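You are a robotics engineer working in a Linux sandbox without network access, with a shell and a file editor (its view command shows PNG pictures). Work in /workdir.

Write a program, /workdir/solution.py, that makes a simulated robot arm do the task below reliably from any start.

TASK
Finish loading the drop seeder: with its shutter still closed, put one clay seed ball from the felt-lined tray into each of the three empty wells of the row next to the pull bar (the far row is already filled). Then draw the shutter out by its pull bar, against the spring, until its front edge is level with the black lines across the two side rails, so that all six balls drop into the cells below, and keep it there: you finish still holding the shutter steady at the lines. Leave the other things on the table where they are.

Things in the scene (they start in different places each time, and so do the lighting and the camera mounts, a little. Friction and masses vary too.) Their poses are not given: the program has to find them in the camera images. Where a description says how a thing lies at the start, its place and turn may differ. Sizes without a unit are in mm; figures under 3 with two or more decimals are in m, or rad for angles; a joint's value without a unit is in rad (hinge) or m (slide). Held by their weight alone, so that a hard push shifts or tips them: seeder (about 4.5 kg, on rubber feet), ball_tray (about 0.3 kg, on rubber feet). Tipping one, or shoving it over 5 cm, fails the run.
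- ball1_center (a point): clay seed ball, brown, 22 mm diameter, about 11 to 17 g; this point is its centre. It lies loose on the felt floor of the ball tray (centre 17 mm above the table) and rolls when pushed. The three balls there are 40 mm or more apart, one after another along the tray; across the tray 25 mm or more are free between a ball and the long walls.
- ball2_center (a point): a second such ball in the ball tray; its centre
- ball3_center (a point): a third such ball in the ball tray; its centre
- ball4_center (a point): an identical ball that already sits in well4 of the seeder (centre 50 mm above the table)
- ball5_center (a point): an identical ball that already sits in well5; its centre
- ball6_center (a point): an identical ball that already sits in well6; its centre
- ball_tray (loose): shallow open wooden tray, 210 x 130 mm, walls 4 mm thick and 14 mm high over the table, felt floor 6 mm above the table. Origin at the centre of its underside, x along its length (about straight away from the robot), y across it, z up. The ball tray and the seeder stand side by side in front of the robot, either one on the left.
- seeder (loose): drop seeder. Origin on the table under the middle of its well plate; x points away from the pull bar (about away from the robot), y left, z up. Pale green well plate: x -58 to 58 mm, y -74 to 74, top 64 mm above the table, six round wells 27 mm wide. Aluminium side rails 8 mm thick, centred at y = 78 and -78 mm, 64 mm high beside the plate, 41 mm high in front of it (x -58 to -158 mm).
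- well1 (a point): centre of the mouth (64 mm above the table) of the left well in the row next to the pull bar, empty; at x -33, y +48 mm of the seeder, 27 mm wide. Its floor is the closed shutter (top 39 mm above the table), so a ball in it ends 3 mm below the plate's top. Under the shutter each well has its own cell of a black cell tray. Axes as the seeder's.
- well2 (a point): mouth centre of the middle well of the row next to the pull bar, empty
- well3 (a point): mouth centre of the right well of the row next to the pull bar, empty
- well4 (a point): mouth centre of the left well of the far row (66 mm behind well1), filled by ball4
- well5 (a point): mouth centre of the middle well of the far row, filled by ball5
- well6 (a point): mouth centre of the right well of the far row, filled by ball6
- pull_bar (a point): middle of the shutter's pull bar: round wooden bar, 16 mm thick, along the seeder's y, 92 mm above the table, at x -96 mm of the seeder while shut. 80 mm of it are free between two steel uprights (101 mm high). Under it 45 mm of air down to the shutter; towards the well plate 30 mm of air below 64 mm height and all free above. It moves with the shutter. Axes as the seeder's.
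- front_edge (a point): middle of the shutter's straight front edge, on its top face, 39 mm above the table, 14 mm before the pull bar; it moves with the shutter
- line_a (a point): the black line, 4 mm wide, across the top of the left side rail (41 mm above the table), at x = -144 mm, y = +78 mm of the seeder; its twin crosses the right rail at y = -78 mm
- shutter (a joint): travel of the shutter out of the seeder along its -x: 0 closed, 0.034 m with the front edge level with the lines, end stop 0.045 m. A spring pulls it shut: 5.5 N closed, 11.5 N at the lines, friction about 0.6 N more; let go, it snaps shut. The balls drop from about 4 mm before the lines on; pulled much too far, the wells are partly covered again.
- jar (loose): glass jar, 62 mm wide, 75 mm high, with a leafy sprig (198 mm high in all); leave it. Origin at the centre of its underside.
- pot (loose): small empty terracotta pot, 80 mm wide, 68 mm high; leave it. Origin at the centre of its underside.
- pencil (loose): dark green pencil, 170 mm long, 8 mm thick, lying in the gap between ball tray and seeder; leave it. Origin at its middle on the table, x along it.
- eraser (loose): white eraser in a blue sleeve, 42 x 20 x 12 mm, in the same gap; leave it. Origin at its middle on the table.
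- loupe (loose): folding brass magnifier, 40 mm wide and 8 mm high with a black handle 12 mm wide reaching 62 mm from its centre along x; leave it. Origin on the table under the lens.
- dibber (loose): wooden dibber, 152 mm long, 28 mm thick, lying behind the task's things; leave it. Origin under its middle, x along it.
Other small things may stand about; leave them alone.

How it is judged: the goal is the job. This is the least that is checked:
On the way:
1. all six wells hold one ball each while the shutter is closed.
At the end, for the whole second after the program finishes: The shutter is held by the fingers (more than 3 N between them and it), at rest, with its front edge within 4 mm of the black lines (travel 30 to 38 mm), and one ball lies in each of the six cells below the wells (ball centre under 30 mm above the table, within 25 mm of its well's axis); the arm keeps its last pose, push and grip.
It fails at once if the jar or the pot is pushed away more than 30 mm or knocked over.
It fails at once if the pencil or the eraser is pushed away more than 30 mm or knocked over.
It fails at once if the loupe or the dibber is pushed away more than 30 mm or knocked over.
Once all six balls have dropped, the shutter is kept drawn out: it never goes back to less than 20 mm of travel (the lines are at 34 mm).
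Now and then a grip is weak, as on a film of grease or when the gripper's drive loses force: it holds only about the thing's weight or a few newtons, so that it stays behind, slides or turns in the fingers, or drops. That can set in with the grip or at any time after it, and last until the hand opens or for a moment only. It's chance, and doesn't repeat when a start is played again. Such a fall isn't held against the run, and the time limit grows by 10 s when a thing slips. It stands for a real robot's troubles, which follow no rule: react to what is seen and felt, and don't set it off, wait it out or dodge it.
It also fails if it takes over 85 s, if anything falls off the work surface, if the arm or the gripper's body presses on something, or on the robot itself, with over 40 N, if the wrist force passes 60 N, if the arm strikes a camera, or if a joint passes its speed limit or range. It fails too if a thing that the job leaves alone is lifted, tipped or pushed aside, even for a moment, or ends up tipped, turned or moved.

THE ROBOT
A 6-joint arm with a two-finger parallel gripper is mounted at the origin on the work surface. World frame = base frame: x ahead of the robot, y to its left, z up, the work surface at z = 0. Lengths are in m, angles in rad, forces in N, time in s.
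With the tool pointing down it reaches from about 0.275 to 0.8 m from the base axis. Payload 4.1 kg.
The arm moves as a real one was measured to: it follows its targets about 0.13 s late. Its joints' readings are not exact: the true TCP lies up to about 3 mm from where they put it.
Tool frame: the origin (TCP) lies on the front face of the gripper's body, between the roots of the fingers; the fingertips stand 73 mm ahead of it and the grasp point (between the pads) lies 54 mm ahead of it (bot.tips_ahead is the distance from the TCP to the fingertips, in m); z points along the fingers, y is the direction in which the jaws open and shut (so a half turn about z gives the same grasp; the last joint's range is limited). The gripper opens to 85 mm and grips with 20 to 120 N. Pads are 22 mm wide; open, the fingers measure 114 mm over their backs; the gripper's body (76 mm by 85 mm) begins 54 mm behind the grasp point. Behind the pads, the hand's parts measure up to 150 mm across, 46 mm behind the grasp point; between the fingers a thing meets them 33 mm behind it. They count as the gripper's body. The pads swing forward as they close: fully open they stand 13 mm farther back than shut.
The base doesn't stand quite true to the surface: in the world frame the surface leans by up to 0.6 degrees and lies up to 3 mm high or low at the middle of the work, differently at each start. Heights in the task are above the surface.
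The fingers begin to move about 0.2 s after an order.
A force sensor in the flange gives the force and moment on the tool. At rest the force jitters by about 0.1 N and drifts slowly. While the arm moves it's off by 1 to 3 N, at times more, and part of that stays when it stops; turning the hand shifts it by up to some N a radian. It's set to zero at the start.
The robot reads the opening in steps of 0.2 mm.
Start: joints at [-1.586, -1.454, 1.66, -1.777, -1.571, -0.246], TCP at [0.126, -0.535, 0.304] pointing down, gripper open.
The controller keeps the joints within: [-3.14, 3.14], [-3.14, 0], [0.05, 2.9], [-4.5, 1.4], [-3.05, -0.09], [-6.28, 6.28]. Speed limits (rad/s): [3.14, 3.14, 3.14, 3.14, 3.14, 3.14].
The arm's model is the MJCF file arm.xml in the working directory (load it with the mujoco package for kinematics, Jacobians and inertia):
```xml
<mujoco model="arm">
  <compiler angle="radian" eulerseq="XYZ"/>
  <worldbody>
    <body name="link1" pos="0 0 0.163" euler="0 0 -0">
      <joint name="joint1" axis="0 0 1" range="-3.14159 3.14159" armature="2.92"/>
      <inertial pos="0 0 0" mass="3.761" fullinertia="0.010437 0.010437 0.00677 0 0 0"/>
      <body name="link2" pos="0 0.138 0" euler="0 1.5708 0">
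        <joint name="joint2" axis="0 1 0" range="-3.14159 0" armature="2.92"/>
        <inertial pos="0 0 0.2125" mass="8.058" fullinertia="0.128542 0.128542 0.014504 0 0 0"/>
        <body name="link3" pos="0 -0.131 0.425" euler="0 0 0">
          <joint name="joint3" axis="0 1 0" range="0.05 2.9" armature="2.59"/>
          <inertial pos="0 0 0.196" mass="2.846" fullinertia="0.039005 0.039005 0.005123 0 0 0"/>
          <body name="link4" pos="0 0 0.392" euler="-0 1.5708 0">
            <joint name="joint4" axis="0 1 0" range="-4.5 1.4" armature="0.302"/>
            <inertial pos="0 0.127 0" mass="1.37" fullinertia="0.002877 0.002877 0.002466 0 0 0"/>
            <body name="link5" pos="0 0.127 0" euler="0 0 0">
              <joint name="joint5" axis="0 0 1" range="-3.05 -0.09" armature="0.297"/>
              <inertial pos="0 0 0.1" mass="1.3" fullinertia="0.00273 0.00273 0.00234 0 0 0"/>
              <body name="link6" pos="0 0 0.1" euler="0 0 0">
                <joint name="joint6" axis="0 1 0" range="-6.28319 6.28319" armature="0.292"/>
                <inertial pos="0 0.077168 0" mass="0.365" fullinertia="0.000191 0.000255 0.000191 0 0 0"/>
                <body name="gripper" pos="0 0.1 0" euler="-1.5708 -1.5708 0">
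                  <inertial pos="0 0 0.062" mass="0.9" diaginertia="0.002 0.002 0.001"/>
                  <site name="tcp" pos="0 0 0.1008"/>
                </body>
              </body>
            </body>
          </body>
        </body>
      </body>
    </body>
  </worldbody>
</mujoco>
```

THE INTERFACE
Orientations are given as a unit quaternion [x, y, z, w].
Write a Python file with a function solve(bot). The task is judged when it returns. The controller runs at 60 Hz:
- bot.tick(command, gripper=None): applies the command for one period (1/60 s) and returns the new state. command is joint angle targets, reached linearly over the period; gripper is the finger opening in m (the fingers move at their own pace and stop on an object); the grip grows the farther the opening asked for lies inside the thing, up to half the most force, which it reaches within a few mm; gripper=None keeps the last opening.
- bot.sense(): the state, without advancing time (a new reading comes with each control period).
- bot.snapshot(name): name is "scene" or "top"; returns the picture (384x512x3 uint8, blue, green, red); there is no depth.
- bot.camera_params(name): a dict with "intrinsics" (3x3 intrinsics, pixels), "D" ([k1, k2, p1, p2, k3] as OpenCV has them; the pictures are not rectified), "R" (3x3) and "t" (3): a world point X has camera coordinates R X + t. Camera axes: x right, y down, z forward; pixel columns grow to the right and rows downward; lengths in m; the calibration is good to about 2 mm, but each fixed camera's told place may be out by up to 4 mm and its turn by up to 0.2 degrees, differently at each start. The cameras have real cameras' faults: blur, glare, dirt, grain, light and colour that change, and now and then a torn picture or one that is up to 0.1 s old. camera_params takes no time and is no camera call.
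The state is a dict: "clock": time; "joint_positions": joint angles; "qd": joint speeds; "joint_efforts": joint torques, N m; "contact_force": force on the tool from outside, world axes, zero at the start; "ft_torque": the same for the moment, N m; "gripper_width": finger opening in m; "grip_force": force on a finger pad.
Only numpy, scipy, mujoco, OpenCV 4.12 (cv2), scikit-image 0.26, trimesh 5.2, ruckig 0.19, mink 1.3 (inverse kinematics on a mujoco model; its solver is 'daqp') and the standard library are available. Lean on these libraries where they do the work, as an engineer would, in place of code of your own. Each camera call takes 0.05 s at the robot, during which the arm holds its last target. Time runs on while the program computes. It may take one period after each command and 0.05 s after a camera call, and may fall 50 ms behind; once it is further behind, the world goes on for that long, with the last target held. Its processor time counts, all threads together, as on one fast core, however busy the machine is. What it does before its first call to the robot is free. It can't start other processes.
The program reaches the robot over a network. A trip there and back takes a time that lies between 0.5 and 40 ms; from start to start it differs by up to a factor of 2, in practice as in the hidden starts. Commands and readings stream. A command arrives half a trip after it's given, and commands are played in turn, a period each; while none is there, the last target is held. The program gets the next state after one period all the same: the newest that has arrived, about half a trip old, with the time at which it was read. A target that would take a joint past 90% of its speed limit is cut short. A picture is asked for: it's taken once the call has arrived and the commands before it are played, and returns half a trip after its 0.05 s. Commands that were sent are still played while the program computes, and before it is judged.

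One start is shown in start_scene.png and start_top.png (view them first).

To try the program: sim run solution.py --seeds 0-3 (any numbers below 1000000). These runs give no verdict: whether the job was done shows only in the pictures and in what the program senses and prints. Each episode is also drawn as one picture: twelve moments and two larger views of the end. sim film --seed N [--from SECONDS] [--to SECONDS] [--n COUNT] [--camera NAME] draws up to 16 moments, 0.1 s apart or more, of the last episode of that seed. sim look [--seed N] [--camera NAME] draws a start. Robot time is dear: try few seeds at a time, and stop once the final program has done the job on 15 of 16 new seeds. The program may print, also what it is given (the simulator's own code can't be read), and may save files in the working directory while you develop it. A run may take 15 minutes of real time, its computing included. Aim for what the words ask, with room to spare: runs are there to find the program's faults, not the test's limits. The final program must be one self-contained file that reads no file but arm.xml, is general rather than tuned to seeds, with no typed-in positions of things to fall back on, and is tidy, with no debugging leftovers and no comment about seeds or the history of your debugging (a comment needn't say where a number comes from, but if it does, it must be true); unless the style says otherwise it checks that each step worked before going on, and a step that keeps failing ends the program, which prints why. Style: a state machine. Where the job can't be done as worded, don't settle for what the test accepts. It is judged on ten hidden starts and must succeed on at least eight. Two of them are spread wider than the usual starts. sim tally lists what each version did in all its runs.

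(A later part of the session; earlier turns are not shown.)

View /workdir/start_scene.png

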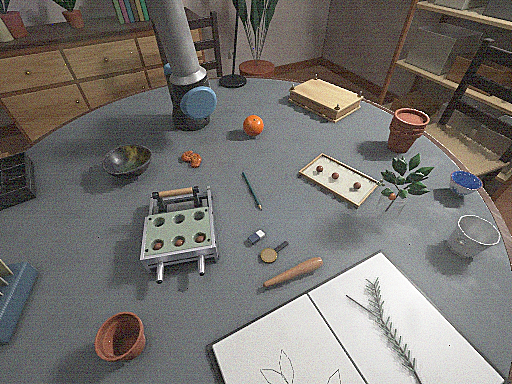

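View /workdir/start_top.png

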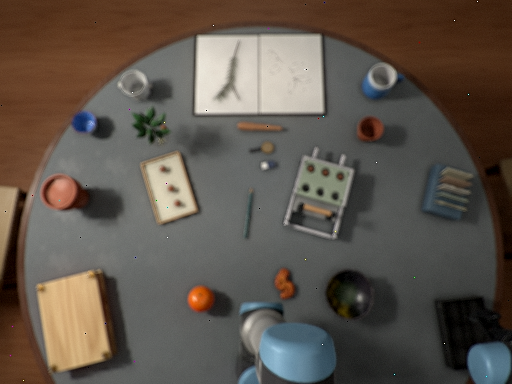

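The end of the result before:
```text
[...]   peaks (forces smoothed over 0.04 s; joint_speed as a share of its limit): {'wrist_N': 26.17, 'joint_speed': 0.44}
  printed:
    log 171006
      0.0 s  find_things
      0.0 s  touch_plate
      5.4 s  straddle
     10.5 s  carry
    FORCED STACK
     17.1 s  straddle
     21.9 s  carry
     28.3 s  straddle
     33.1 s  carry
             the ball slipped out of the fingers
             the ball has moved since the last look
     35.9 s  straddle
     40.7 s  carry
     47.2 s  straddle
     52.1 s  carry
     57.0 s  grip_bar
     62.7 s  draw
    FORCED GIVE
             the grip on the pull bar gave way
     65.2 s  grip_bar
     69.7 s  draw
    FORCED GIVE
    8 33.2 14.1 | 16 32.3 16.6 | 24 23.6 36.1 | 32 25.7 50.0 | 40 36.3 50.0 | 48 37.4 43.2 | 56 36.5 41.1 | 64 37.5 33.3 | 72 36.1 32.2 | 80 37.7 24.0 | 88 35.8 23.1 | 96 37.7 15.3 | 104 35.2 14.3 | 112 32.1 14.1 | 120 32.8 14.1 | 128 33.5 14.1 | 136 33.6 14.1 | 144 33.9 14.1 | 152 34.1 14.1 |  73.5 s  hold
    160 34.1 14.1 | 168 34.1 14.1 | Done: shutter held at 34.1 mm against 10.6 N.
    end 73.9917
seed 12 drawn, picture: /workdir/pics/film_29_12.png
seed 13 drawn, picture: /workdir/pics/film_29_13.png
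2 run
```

```bash
cd /workdir; python /tmp/an.py 171006 31 37 /tmp/a.png; sim film --seed 13 --from 32.8 --to 35.5 --n 9 --camera scene
```

View /tmp/a.png

```bash
cd /workdir; cat solution.py
```

```text
picture: /workdir/pics/part_1_13.png
```

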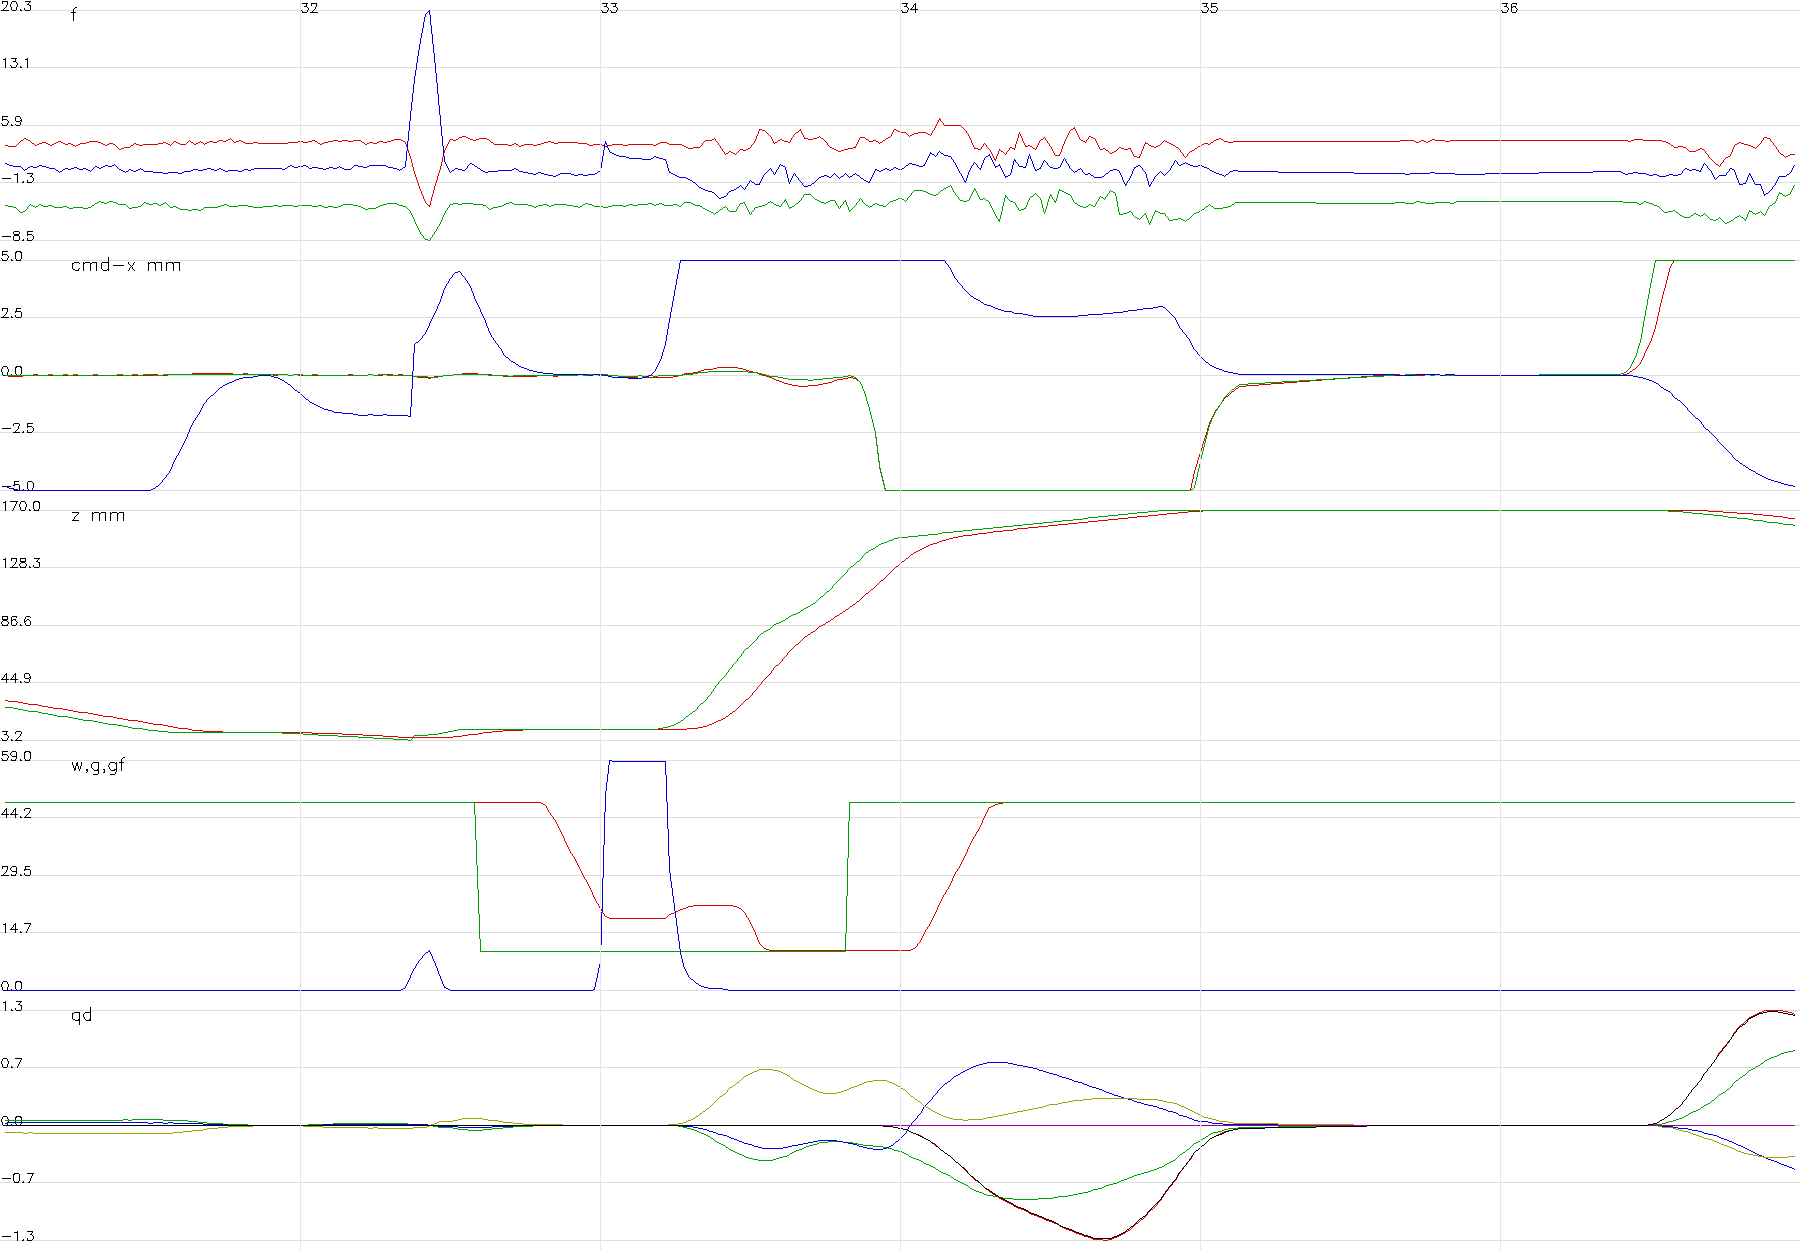

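```text
"""Load three seed balls into the drop seeder, then draw its shutter to the lines and hold it.

Two fixed cameras find the seeder, the tray and the balls. Heights and the place of the pull bar
are then found by touch, and each ball is lined up with its well by sight. The job runs as a
state machine (class Job). Lengths are in m, angles in rad, forces in N.
"""
from collections import Counter, deque
from dataclasses import dataclass
from itertools import product

import cv2
import mink
import mujoco
import numpy as np
import ruckig
from scipy.ndimage import binary_opening, black_tophat, distance_transform_edt, map_coordinates, maximum_filter
from scipy.optimize import minimize

DT = 1 / 60
UP = np.array([0.0, 0.0, 1.0])

# Sizes from the task: heights above the table, places in the thing's own frame.
BALL_R = 0.011
FELT_Z = 0.006
TRAY_RIM_Z = 0.009  # middle of the wood that the cameras see
TRAY_HALF = np.array([0.105, 0.065])
TRAY_WALL = 0.004
PLATE_Z = 0.064
PLATE_HALF = np.array([0.058, 0.074])
WELL_R = 0.0135
WELLS = np.array([(x, y) for x in (-0.033, 0.033) for y in (0.048, 0.0, -0.048)])
WELL_BALL_Z = 0.050
BAR_X, BAR_Z, BAR_R = -0.096, 0.092, 0.008
SHUTTER_Z = 0.039
TRAVEL = 0.034
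# The seeder as blocks: centre, half size, height.
SEEDER_BLOCKS = [
    ((0.004, 0.0), (0.062, 0.082), PLATE_Z),    # well plate with its frame
    ((0.088, 0.0), (0.024, 0.056), 0.050),      # spring tubes
    ((-0.108, 0.078), (0.050, 0.004), 0.041),   # rails
    ((-0.108, -0.078), (0.050, 0.004), 0.041),
    ((-0.162, 0.0), (0.006, 0.082), 0.041),     # cross piece
    ((-0.084, 0.0), (0.026, 0.074), SHUTTER_Z),
    ((BAR_X, 0.0), (0.009, 0.054), 0.101),      # pull bar with its uprights
]

# How the hand works.
PARK = np.array([0.31, 0.0, 0.17])  # fingertips here leave both cameras a free view
CRUISE_Z = 0.15                     # fingertip height that clears the seeder
HIGH_Z = 0.24                       # fingertip height that clears the sprig
BALL_OPEN, BALL_GRIP, BALL_RELEASE = 0.048, 0.010, 0.034
BAR_OPEN, BAR_GRIP = 0.046, 0.006
HEIGHT_DOUBT = 0.011                # of a surface that has not been touched yet
TOUCH_FORCE = 3.0
TOUCH_SPEED = 0.012
PAD_HALF = 0.011
TIP_CLEARANCE = 0.003               # between the fingertips and the floor while gripping a ball
# Outline of the hand opened for a ball: reach along the jaws (from, to), half width, height over the tips.
HAND_OUTLINE = [
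    (0.012, 0.033, PAD_HALF, 0.0), (0.024, 0.040, 0.014, 0.020), (0.0, 0.056, 0.020, 0.038),
    (0.0, 0.070, 0.020, 0.050), (0.0, 0.043, 0.038, 0.070),
]


class GiveUp(Exception):
    """The job cannot go on; the message says why."""


# ---------------------------------------------------------------- geometry

def heading(angle):
    return np.array([np.cos(angle), np.sin(angle)])


def circle(count):
    return heading(np.linspace(0, 2 * np.pi, count, endpoint=False)).T


def grid(xs, ys):
    return np.stack(np.meshgrid(xs, ys, indexing="ij"), -1)


def at_height(xy, z):
    xy = np.asarray(xy, float)
    return np.concatenate([xy, np.full(xy.shape[:-1] + (1,), z)], -1)


def box_distance(xy, half):
    """Signed distance of points from a rectangle about the origin."""
    d = np.abs(xy) - half
    return np.linalg.norm(np.maximum(d, 0), axis=-1) + np.minimum(d.max(-1), 0)


@dataclass
class Frame:
    """A place and a turn on the table."""
    xy: np.ndarray
    yaw: float

    @property
    def axes(self):
        return np.array([heading(self.yaw), heading(self.yaw + np.pi / 2)])

    def world(self, local):
        return self.xy + np.asarray(local) @ self.axes

    def local(self, world):
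        return (np.asarray(world) - self.xy) @ self.axes.T


# ---------------------------------------------------------------- vision

def blur(image, sigma):
    return cv2.GaussianBlur(image, (0, 0), sigma)


def pixel_values(image, uv):
    return map_coordinates(image, [uv[..., 1], uv[..., 0]], order=1, mode="nearest")


class View:
    """A steady picture from one camera, with that camera's geometry."""

    def __init__(self, bot, name, frames=3):
        params = bot.camera_params(name)
        self.K, self.D, self.R, self.t = (np.asarray(params[k], float) for k in ("intrinsics", "D", "R", "t"))
        self.eye = -self.R.T @ self.t
        # The median over frames removes grain and torn pictures, the one over pixels removes dead pixels.
        image = np.median(np.array([bot.snapshot(name) for _ in range(frames)]), axis=0).astype(np.float32)
        self.green = blur(image[..., 1], 0.6)
        self.image = cv2.medianBlur(image, 3)
        # Redness shows clay and wood, and hardly changes with shadow or exposure.
        smooth = blur(self.image, 0.5) + 15
        self.red = np.log(smooth[..., 2] / smooth[..., 1])

    def project(self, points):
        cam = points @ self.R.T + self.t
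        x, y = cam[..., 0] / cam[..., 2], cam[..., 1] / cam[..., 2]
        k1, k2, p1, p2, k3 = self.D
        r2 = x * x + y * y
        radial = 1 + r2 * (k1 + r2 * (k2 + r2 * k3))
        u = x * radial + 2 * p1 * x * y + p2 * (r2 + 2 * x * x)
        v = y * radial + 2 * p2 * x * y + p1 * (r2 + 2 * y * y)
        return np.stack([u, v], -1) * np.diag(self.K)[:2] + self.K[:2, 2]

    def on_plane(self, uv, z):
        """Where the ray through a pixel meets the height z."""
        ray = self.R.T @ np.append(cv2.undistortPoints(np.array([[uv]], float), self.K, self.D), 1)
        return (self.eye + ray * (z - self.eye[2]) / ray[2])[:2]

    def sample(self, image, xy, z):
        return pixel_values(image, self.project(at_height(xy, z)))


def fuse(sightings, z, z_doubt=0.0025):
    """The place that best fits [(view, xy seen at height z)], the height itself being in doubt."""
    normal = np.outer(UP, UP) / z_doubt ** 2
    moment = normal @ (UP * z)
    for view, xy in sightings:
        point = at_height(xy, z)
        ray = (point - view.eye) / np.linalg.norm(point - view.eye)
        weight = (np.eye(3) - np.outer(ray, ray)) / 0.003 ** 2
        normal, moment = normal + weight, moment + weight @ point
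    return np.linalg.solve(normal, moment)[:2]


def search(view, image, z, template, reach, around=None):
    """Best match of template(local xy) -> (values, mask) lying at height z: (score, Frame)."""
    step = 0.004
    if around is None:
        table = grid(np.arange(0.2, 0.92, step), np.arange(-0.58, 0.58, step))
    else:
        span = np.arange(-reach - 0.03, reach + 0.03, step)
        table = around + grid(span, span)
    flat = view.sample(image, table, z)
    n = round(reach / step)
    patch = grid(np.arange(-n, n + 1), np.arange(-n, n + 1)) * step
    best = (-1.0, None)
    for yaw in np.radians(np.arange(-84, 85, 6)):
        values, mask = (a.astype(np.float32) for a in template(Frame(np.zeros(2), yaw).local(patch)))
        scores = cv2.matchTemplate(flat, values, cv2.TM_CCOEFF_NORMED, mask=mask)
        scores[~(np.abs(scores) <= 1)] = 0
        i, j = np.unravel_index(scores.argmax(), scores.shape)
        if scores[i, j] > best[0]:
            best = (float(scores[i, j]), Frame(table[i + n, j + n], yaw))
    return best


def refine(frame, merit):
    """The frame nearby with the highest merit."""
    def moved(d):
        return Frame(frame.xy + 0.001 * d[:2], frame.yaw + 0.015 * d[2])
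    options = {"initial_simplex": np.vstack([np.zeros(3), 2 * np.eye(3)]), "xatol": 0.05, "fatol": np.inf}
    return moved(minimize(lambda d: -merit(moved(d)), np.zeros(3), method="Nelder-Mead", options=options).x)


def plate_template(xy):
    to_well = np.linalg.norm(xy[..., None, :] - WELLS, axis=-1).min(-1)
    return np.clip((to_well - WELL_R) / 0.008 + 0.6, 0, 1), box_distance(xy, PLATE_HALF) < -0.002


def tray_template(xy):
    to_rim = box_distance(xy, TRAY_HALF - TRAY_WALL / 2)
    return np.exp(-0.5 * (to_rim / 0.004) ** 2), np.abs(to_rim) < 0.018


def fit_wells(view, frame, z):
    """Fit the six round edges between the dark wells and the pale plate."""
    rings = WELLS[:, None] + np.array([WELL_R + 0.0025, WELL_R - 0.0025])[:, None, None, None] * circle(24)

    def merit(f):
        outer, inner = view.sample(view.green, f.world(rings), z)
        return np.mean((outer - inner) / np.sqrt(np.abs(outer - inner) + 4))
    return refine(frame, merit)


def fit_rim(view, frame):
    """Fit the tray's wooden rim."""
    xy = grid(np.arange(-0.124, 0.125, 0.004), np.arange(-0.084, 0.085, 0.004))
    values, mask = tray_template(xy)
    return refine(frame, lambda f: np.corrcoef(values[mask], view.sample(view.red, f.world(xy[mask]), TRAY_RIM_Z))[0, 1])


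def find_in_both(views, what, image, z, template, reach):
    """{camera: Frame} for the cameras that show a thing clearly, at one and the same place."""
    for first, second in (("top", "scene"), ("scene", "top")):
        score, frame = search(views[first], image(views[first]), z, template, reach)
        if score > 0.6:
            score, other = search(views[second], image(views[second]), z, template, reach, frame.xy)
            agrees = score > 0.45 and abs(other.yaw - frame.yaw) < 0.22
            return {first: frame, second: other} if agrees else {first: frame}
    raise GiveUp(f"neither camera shows the {what}")


def fuse_frames(views, frames, z):
    return Frame(fuse([(views[name], f.xy) for name, f in frames.items()], z),
                 float(np.mean([f.yaw for f in frames.values()])))


def red_spots(red, least=0.06):
    """[(pixel, strength)] of the red spots of about a ball's size that stand free of other red."""
    core = blur(red, 1.5)
    response = blur(red, 2.0) - blur(red, 4.5)
    rows, cols = np.nonzero((response == maximum_filter(response, 7)) & (response > least / 3))
    peaks = np.stack([cols, rows], -1).astype(float)
    around = pixel_values(core, peaks[:, None] + 8.5 * circle(16))
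    strengths = core[rows, cols] - np.sort(around, axis=1)[:, -3]
    return [(spot_centre(red, peak), s) for peak, s in zip(peaks, strengths) if s > least]


def spot_centre(red, peak, radius=6.5):
    """Centre of the area of a spot that is more than half as red as its core."""
    offsets = grid(np.arange(-7, 7.1, 0.5), np.arange(-7, 7.1, 0.5)).reshape(-1, 2)
    offsets = offsets[np.linalg.norm(offsets, axis=1) < radius]
    for _ in range(2):
        values = pixel_values(red, peak + offsets)
        low, high = np.percentile(values, [20, 92])
        weights = np.clip((values - low) / (high - low + 1e-6) * 2.5 - 0.6, 0, 1) + 1e-9
        peak = peak + weights @ offsets / weights.sum()
    return peak


@dataclass(eq=False)
class Ball:
    xy: np.ndarray
    floor: float  # height above the table of what it lies on
    strength: float


@dataclass
class Grasp:
    xy: np.ndarray    # of the fingertips
    jaw: float
    lean: np.ndarray  # towards where the hand leans from upright, and by what angle
    tight: bool       # little room around the hand


class Table:
    """What the cameras tell about the seeder, the tray and the balls."""

    def __init__(self, views):
        self.first = views
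        self.seeder_in = find_in_both(views, "seeder", lambda v: v.green, PLATE_Z, plate_template, 0.092)
        for name, frame in self.seeder_in.items():
            # From above, the dark of a well lies half way down; from the side, its mouth shows.
            self.seeder_in[name] = fit_wells(views[name], frame, PLATE_Z if name == "scene" else WELL_BALL_Z + 0.002)
        self.seeder = fuse_frames(views, self.seeder_in, PLATE_Z)
        found = find_in_both(views, "ball tray", lambda v: v.red, TRAY_RIM_Z, tray_template, 0.14)
        self.tray_in = {name: fit_rim(views[name], frame) for name, frame in found.items()}
        self.tray = fuse_frames(views, self.tray_in, TRAY_RIM_Z)
        self.backdrop = {name: self.without_tray_balls(name) for name in views}
        self.ball_strength = {name: np.median([b.strength for b in self.sightings(name, views[name])
                                               if b.floor == FELT_Z] or [0.25]) for name in views}
        self.full_well = {name: np.median(self.well_redness(name, views[name])[3:]) for name in self.seeder_in}
        if sum(self.full_well.values()) < 0.05:
            raise GiveUp("no balls show in the seeder's far row")

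    def without_tray_balls(self, name):
        """The first redness picture with the tray's floor wiped clean."""
        view, frame = self.first[name], self.tray_in.get(name, self.tray)
        corners = np.array([(1, 1), (1, -1), (-1, -1), (-1, 1)]) * (TRAY_HALF - 0.011)
        mask = np.zeros(view.red.shape, np.uint8)
        cv2.fillConvexPoly(mask, view.project(at_height(frame.world(corners), TRAY_RIM_Z)).round().astype(np.int32), 1)
        return np.where(mask, np.median(view.red[mask > 0]), view.red)

    def well_redness(self, name, view):
        """For each well: how much redder it is than the plate around it."""
        wells = self.seeder_in[name].world(WELLS)[:, None]
        inside, around = wells + np.vstack([0.003 * circle(7), 0.006 * circle(10)]), wells + 0.021 * circle(12)
        green, red = (view.sample(channel, inside, WELL_BALL_Z + 0.005).mean(1)
                      / (np.median(view.sample(channel, around, PLATE_Z), axis=1) + 1)
                      for channel in cv2.split(view.image)[1:])
        return red - green

    def wells_full(self, views):
        """For each well: whether it holds a ball, judged against the far row at the start."""
        names = [name for name in self.seeder_in if name in views]
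        redness = sum(self.well_redness(name, views[name]) for name in names)
        return redness > 0.4 * sum(self.full_well[name] for name in names)

    def bias(self, name, xy):
        """How far a camera's reading near xy lies from the joint estimate."""
        pairs = [(seen[name].xy - joint.xy, 1 / (np.sum((xy - joint.xy) ** 2) + 1e-4))
                 for seen, joint in ((self.seeder_in, self.seeder), (self.tray_in, self.tray)) if name in seen]
        return sum(b * w for b, w in pairs) / sum(w for _, w in pairs) if pairs else np.zeros(2)

    def floor_at(self, xy):
        """Height of what a ball at xy would lie on."""
        local = self.seeder.local(xy)
        for centre, half, height in SEEDER_BLOCKS:
            if height in (PLATE_Z, SHUTTER_Z) and box_distance(local - centre, half) < 0:
                return height
        return FELT_Z if box_distance(self.tray.local(xy), TRAY_HALF) < 0 else 0.0

    def sightings(self, name, view):
        """The balls, apart from those in wells, that one camera may be showing."""
        # A ball is redder than what was there before, and redder than the table.
        fresh = view.red - np.maximum(self.backdrop[name], np.median(view.red[96:-96, 128:-128]) - 0.15)
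        balls = []
        for uv, strength in red_spots(fresh):
            def place(z):
                xy = view.on_plane(uv, z)
                return xy - self.bias(name, xy)
            if np.linalg.norm(self.seeder.local(place(WELL_BALL_Z + 0.006)) - WELLS, axis=1).min() < 0.011:
< truncated lines 345-512 >
...ean=None, blend=0.0, unless=lambda: False, **pace):
        """Go to a point, or to within `blend` of it without stopping; False if `unless` cut it short."""
        self.aim(point, jaw, lean, **pace)
        while self.advance():
            if unless():
                return False
            if np.linalg.norm(self.target[:3] - point) < blend and abs(self.target[3] - self.plan.target_position[3]) < 0.3:
                break
        return True

    def rise(self, z, **options):
        return self.move(at_height(self.target[:2], z), **options)

    def settle(self):
        """Wait for the arm to catch up with its target."""
        for _ in range(30):
            self.tick()
            if self.still and np.linalg.norm(self.tips() - self.target[:3]) < 0.001:
                break

    def feel(self, goal, speed=TOUCH_SPEED, force=TOUCH_FORCE):
        """Creep towards a goal. Returns the point where something was met, or None."""
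        self.settle()
        way = (goal - self.target[:3]) / (np.linalg.norm(goal - self.target[:3]) + 1e-9)
        # The sensor drifts in motion, so a touch is a change from the readings just before.
        before = deque([self.force] * 30, maxlen=30)
        self.aim(goal, speed=speed, accel=0.3)
        lag = 12
        while lag:
            lag -= not self.advance()
            change = self.force - np.median(before, axis=0)
            if -change @ way > force or np.linalg.norm(change) > 1.5 * force:
                met = self.tips()
                self.halt(met - 0.1 * speed * way)
                return met
            before.append(self.force)
        return None

    def set_fingers(self, opening):
        """Order an opening and wait until the fingers have stopped."""
        self.opening = opening
        self.wait(0.25)
        widths = deque(maxlen=7)
        for _ in range(90):
            self.tick()
            widths.append(self.width)
            if len(widths) == widths.maxlen and np.ptp(widths) < 0.0003:
                break


# ---------------------------------------------------------------- the job

class Job:
    """The state machine: each state is a method that returns the next one, or None at the end."""

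    def __init__(self, bot):
        self.bot = bot
        self.arm = Arm(bot)
        self.failures = Counter()
        self.table = self.views = None
        self.plate_z = None         # height of the well plate as the arm felt it
        self.touches = []           # (xy, how much higher than told the arm felt a surface there)
        self.seen_before = []       # the loose balls of the look before
        self.failed_jaws = []       # jaw directions that have just failed to get a ball
        self.ball = self.grasp = self.well = self.placed = None
        self.ball_over_tips = None
        self.drop_xy = None
        self.inward = None          # the way the shutter shuts
        self.bar_shut = self.bar_width = self.rest_force = None
        self.sag = self.farthest = 0.0

    def run(self):
        state = self.find_things
        while state:
            print(f"{self.arm.state['clock']:5.1f} s  {state.__name__}")
            state = state()

    def failed(self, why, retries=3):
        print(f"         {why}")
        self.failures[why] += 1
        if self.failures[why] > retries:
            raise GiveUp(f"{why} ({retries + 1} times)")

    def look(self, names=("scene", "top"), frames=3):
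        self.views = {name: View(self.bot, name, frames) for name in names}
        return self.views

    def ball_lost(self):
        return self.arm.width < BALL_GRIP + 0.004

    def find_things(self):
        """Find the seeder and the tray while the arm is out of the way."""
        try:
            self.table = Table(self.look(frames=5))
        except GiveUp as problem:
            self.failed(str(problem))
            self.arm.wait(0.5)
            return self.find_things
        self.seen_before = self.table.loose_balls(self.views)
        return self.touch_plate

    def touch_plate(self):
        """Measure the height of the well plate, between its two rows."""
        arm, centre = self.arm, self.table.seeder.xy
        arm.opening = 0.0
        # The hand swings round with the base, which spares the last joint.
        arm.move(at_height(centre, HIGH_Z), arm.home_jaw + 1.4, speed=0.55, blend=0.06)
        arm.move(at_height(centre, PLATE_Z + HEIGHT_DOUBT))
        met = arm.feel(at_height(centre, PLATE_Z - HEIGHT_DOUBT))
        arm.opening = BALL_OPEN
        arm.rise(CRUISE_Z, blend=0.03)
        if met is None or met[2] > PLATE_Z + HEIGHT_DOUBT - 0.001:
            self.failed("the well plate is not where it was seen", 1)
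            arm.rise(HIGH_Z)
            arm.move(arm.home, arm.home_jaw)
            arm.settle()
            return self.find_things
        self.plate_z = met[2]
        self.touches.append((centre, met[2] - PLATE_Z))
        return self.choose

    def survey(self):
        """Take the arm out of the cameras' way and look again."""
        arm = self.arm
        arm.rise(max(CRUISE_Z, arm.target[2]), blend=0.03)
        arm.opening = BALL_OPEN
        arm.move(PARK, lean=(0, 0))
        arm.wait(0.2)
        self.look()
        return self.choose

    def choose(self):
        """Choose the next ball and well, or go on to the shutter once all wells are full."""
        table = self.table
        empty = list(np.flatnonzero(~table.wells_full(self.views)))
        if self.placed in empty:
            self.failed("the ball did not go into its well")
        self.placed = None
        if not empty:
            return self.grip_bar
        balls, before = table.loose_balls(self.views), self.seen_before
        self.seen_before = balls
        if not balls:
            self.failed("a well is empty but no loose ball is in sight")
            return self.survey
        self.ball = balls[0]
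        if not any(np.linalg.norm(self.ball.xy - b.xy) < 0.003 for b in before):
            self.failed("the ball has moved since the last look", 15)
            return self.survey
        # Wells nearest the scene camera go first, so that no ball lies behind the one being lined up.
        eye = self.views["scene"].eye[:2]
        self.well = min(empty, key=lambda i: np.linalg.norm(table.seeder.world(WELLS[i]) - eye))
        self.grasp = table.plan_grasp(self.ball, balls[1:], self.failed_jaws)
        return self.straddle

    def straddle(self):
        """Lower the open fingers around the ball and feel for its floor."""
        arm, grasp, floor = self.arm, self.grasp, self.ball.floor
        touched, lift = min(self.touches, key=lambda touch: np.linalg.norm(touch[0] - grasp.xy))
        doubt = 0.003 + 0.012 * np.linalg.norm(touched - grasp.xy)  # the table may slope
        setback = tip_setback(BALL_OPEN)
        corner = PAD_HALF * np.sin(np.linalg.norm(grasp.lean))      # a leaning pad meets the floor early
        level = floor + lift + corner - setback                     # where the touch should come
        by_seeder = floor != FELT_Z and np.linalg.norm(grasp.xy - self.table.seeder.xy) < 0.22
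        hover = max(level + 0.03, self.plate_z + 0.008 if by_seeder and grasp.tight else 0.0)
        arm.move(at_height(grasp.xy, CRUISE_Z), grasp.jaw, grasp.lean, blend=0.0 if by_seeder or grasp.tight else 0.03)
        arm.move(at_height(grasp.xy, hover))
        met = arm.feel(at_height(grasp.xy, level + doubt), speed=0.02 if grasp.tight else 0.035, force=4.0)
        if met is None:
            met = arm.feel(at_height(grasp.xy, level - doubt))
        if met is None or met[2] + corner > level + BALL_R - 0.001:
            return self.missed("the fingers did not get down beside the ball")
        if met[2] < level + doubt:  # the floor itself, not the tray's wall
            lift += met[2] - level
            self.touches.append((grasp.xy, lift))
        z = max(floor + lift + TIP_CLEARANCE, met[2] + setback + 0.0005)
        self.ball_over_tips = floor + lift + BALL_R - z
        arm.rise(z, speed=0.05)
        return self.grip_ball

    def grip_ball(self):
        self.arm.set_fingers(BALL_GRIP)
        if self.ball_lost() or self.arm.width > 2 * BALL_R + 0.003:
            self.arm.set_fingers(BALL_RELEASE)
            return self.missed("the fingers shut without the ball")
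        self.failed_jaws = []
        return self.carry

    def missed(self, why):
        self.failed(why)
        self.failed_jaws.append(self.grasp.jaw)
        return self.survey

    def carry(self):
        """Take the ball low over the table to just above its well."""
        arm, seeder = self.arm, self.table.seeder
        self.drop_xy = seeder.world(WELLS[self.well])
        sight = self.drop_xy - self.views["scene"].eye[:2]
        jaw = np.arctan2(sight[1], sight[0]) + np.pi / 2  # the ball shows between the fingers
        route = seeder.local(np.linspace(self.grasp.xy, self.drop_xy, 50))
        over_bar = box_distance(route - (BAR_X, 0), (BAR_R, 0.054)).min() < 0.042
        z = self.plate_z + (0.058 if over_bar else 0.028)
        if (arm.rise(z, blend=0.012, unless=self.ball_lost)
                and arm.move(at_height(self.drop_xy, z), jaw, (0, 0), 0.01, self.ball_lost, speed=0.3, accel=1.0)
                and arm.move(at_height(self.drop_xy, self.plate_z + 0.012), unless=self.ball_lost)):
            return self.line_up
        return self.slipped()

    def slipped(self):
        self.failed("the ball slipped out of the fingers", 5)
        return self.survey

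    def line_up(self):
        """Measure from the held ball to its well in one camera, whose errors then cancel."""
        arm, table = self.arm, self.table
        arm.settle()
        view = View(self.bot, "scene")
        arm.tick()
        if self.ball_lost():
            return self.slipped()
        errors = []
        if "scene" in table.seeder_in:
            well = table.seeder_in["scene"].world(WELLS[self.well])
            z = PLATE_Z + arm.tips()[2] + self.ball_over_tips - self.plate_z
            errors = [well - view.on_plane(uv, z) for uv, _ in red_spots(view.red, 0.09)]
        errors = [error for error in errors if np.linalg.norm(error) < 0.018]
        if errors:
            self.drop_xy = self.drop_xy + min(errors, key=np.linalg.norm)
        else:
            print("         the held ball does not show; going by the first look")
        return self.place

    def place(self):
        """Lower the ball into the mouth of the well and let it go."""
        arm = self.arm
        arm.move(at_height(self.drop_xy, self.plate_z + 0.009))
        arm.feel(at_height(self.drop_xy, self.plate_z + 0.0015), speed=0.016)
        arm.set_fingers(BALL_RELEASE)
        self.placed = self.well
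        return self.survey

    def grip_bar(self):
        """Find the shut bar by touching it from the front, then grip it."""
        arm, seeder = self.arm, self.table.seeder
        inward = self.inward = np.append(heading(seeder.yaw), 0)
        bar = at_height(seeder.world((BAR_X, 0)), self.plate_z + BAR_Z - PLATE_Z - 0.018)
        arm.opening = BAR_OPEN
        arm.move(at_height(bar[:2], CRUISE_Z), seeder.yaw, blend=0.03)
        arm.move(bar + 0.032 * UP)
        blocked = arm.feel(bar, speed=0.04, force=4.0) is not None
        met = None if blocked else arm.feel(bar + (BAR_OPEN / 2 - BAR_R + 0.012) * inward)
        if met is None:
            self.failed("the pull bar is not where it was seen")
            arm.rise(CRUISE_Z)
            return self.grip_bar
        self.bar_shut = bar + ((met - bar) @ inward - (arm.width / 2 - BAR_R)) * inward
        arm.move(self.bar_shut, speed=0.1)
        arm.settle()
        self.rest_force = arm.force
        arm.set_fingers(BAR_GRIP)
        self.bar_width = arm.width
        if abs(arm.width - 2 * BAR_R) > 0.005:
            self.failed("the fingers did not shut on the pull bar")
            arm.set_fingers(BAR_OPEN)
            arm.rise(CRUISE_Z)
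            return self.grip_bar
        return self.draw

    def finger_give(self):
        """How far the spring has pushed the rear finger back by prying the jaws apart."""
        return max(0.0, self.arm.width - self.bar_width) / 2

    def travel(self):
        return (self.bar_shut - self.arm.tips()) @ self.inward - self.finger_give()

    def steer_shutter(self, goal):
        """Bring the shutter to rest at a travel, making up for the arm's sag and for jaws that give.

        Returns False if the jaws gave while the shutter could still be shut again without harm.
        """
        arm, steady = self.arm, 0
        gives = deque([self.finger_give()] * 4, maxlen=4)
        for _ in range(round(6 / DT)):
            give, travel = self.finger_give(), self.travel()
            gives.append(give)
            self.farthest = max(self.farthest, travel)
            if give > 0.002 and self.farthest < 0.018:
                return False
            if arm.still and abs(goal - travel) < 0.005:
                self.sag = np.clip(self.sag + 0.08 * (goal - travel), -0.003, 0.003)
            # The arm follows late, so it leads jaws that are opening; they shut again only a little at a time.
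            lead = np.clip(2 * (give - gives[0]), 0, 0.008)
            arm.opening = max(BAR_GRIP, arm.width - 0.009)
            point = self.bar_shut - (goal + give + lead + self.sag) * self.inward - tip_setback(arm.width) * UP
            if give > 0.0015:
                arm.aim(point, speed=0.3, accel=5.0)
            else:
                arm.aim(point, speed=0.04, accel=0.5)
            arm.advance()
            steady = steady + 1 if arm.still and abs(goal - travel) < 0.0005 else 0
            if steady * DT > 0.25:
                break
        return True

    def draw(self):
        """Pull the shutter out to the lines."""
        if self.steer_shutter(TRAVEL):
            return self.hold
        self.failed("the grip on the pull bar gave way")
        self.arm.move(self.bar_shut, speed=0.05)
        self.arm.settle()
        self.arm.set_fingers(BAR_OPEN)
        return self.grip_bar

    def hold(self):
        """Check that the balls have dropped and that the shutter is held at the lines."""
        if "scene" in self.table.seeder_in and self.table.wells_full(self.look(["scene"])).any():
            self.failed("a ball still shows in its well", 1)
            self.steer_shutter(TRAVEL + 0.003)
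            self.steer_shutter(TRAVEL)
            return self.hold
        self.steer_shutter(TRAVEL)
        pull = (self.arm.force - self.rest_force) @ self.inward
        if abs(self.travel() - TRAVEL) > 0.002 or pull < 5.0:
            self.failed("the shutter is not held at the lines", 2)
            return self.hold
        print(f"Done: shutter held at {1000 * self.travel():.1f} mm against {pull:.1f} N.")
        return None


def solve(bot):
    try:
        Job(bot).run()
    except GiveUp as problem:
        print(f"Stopped: {problem}.")
```

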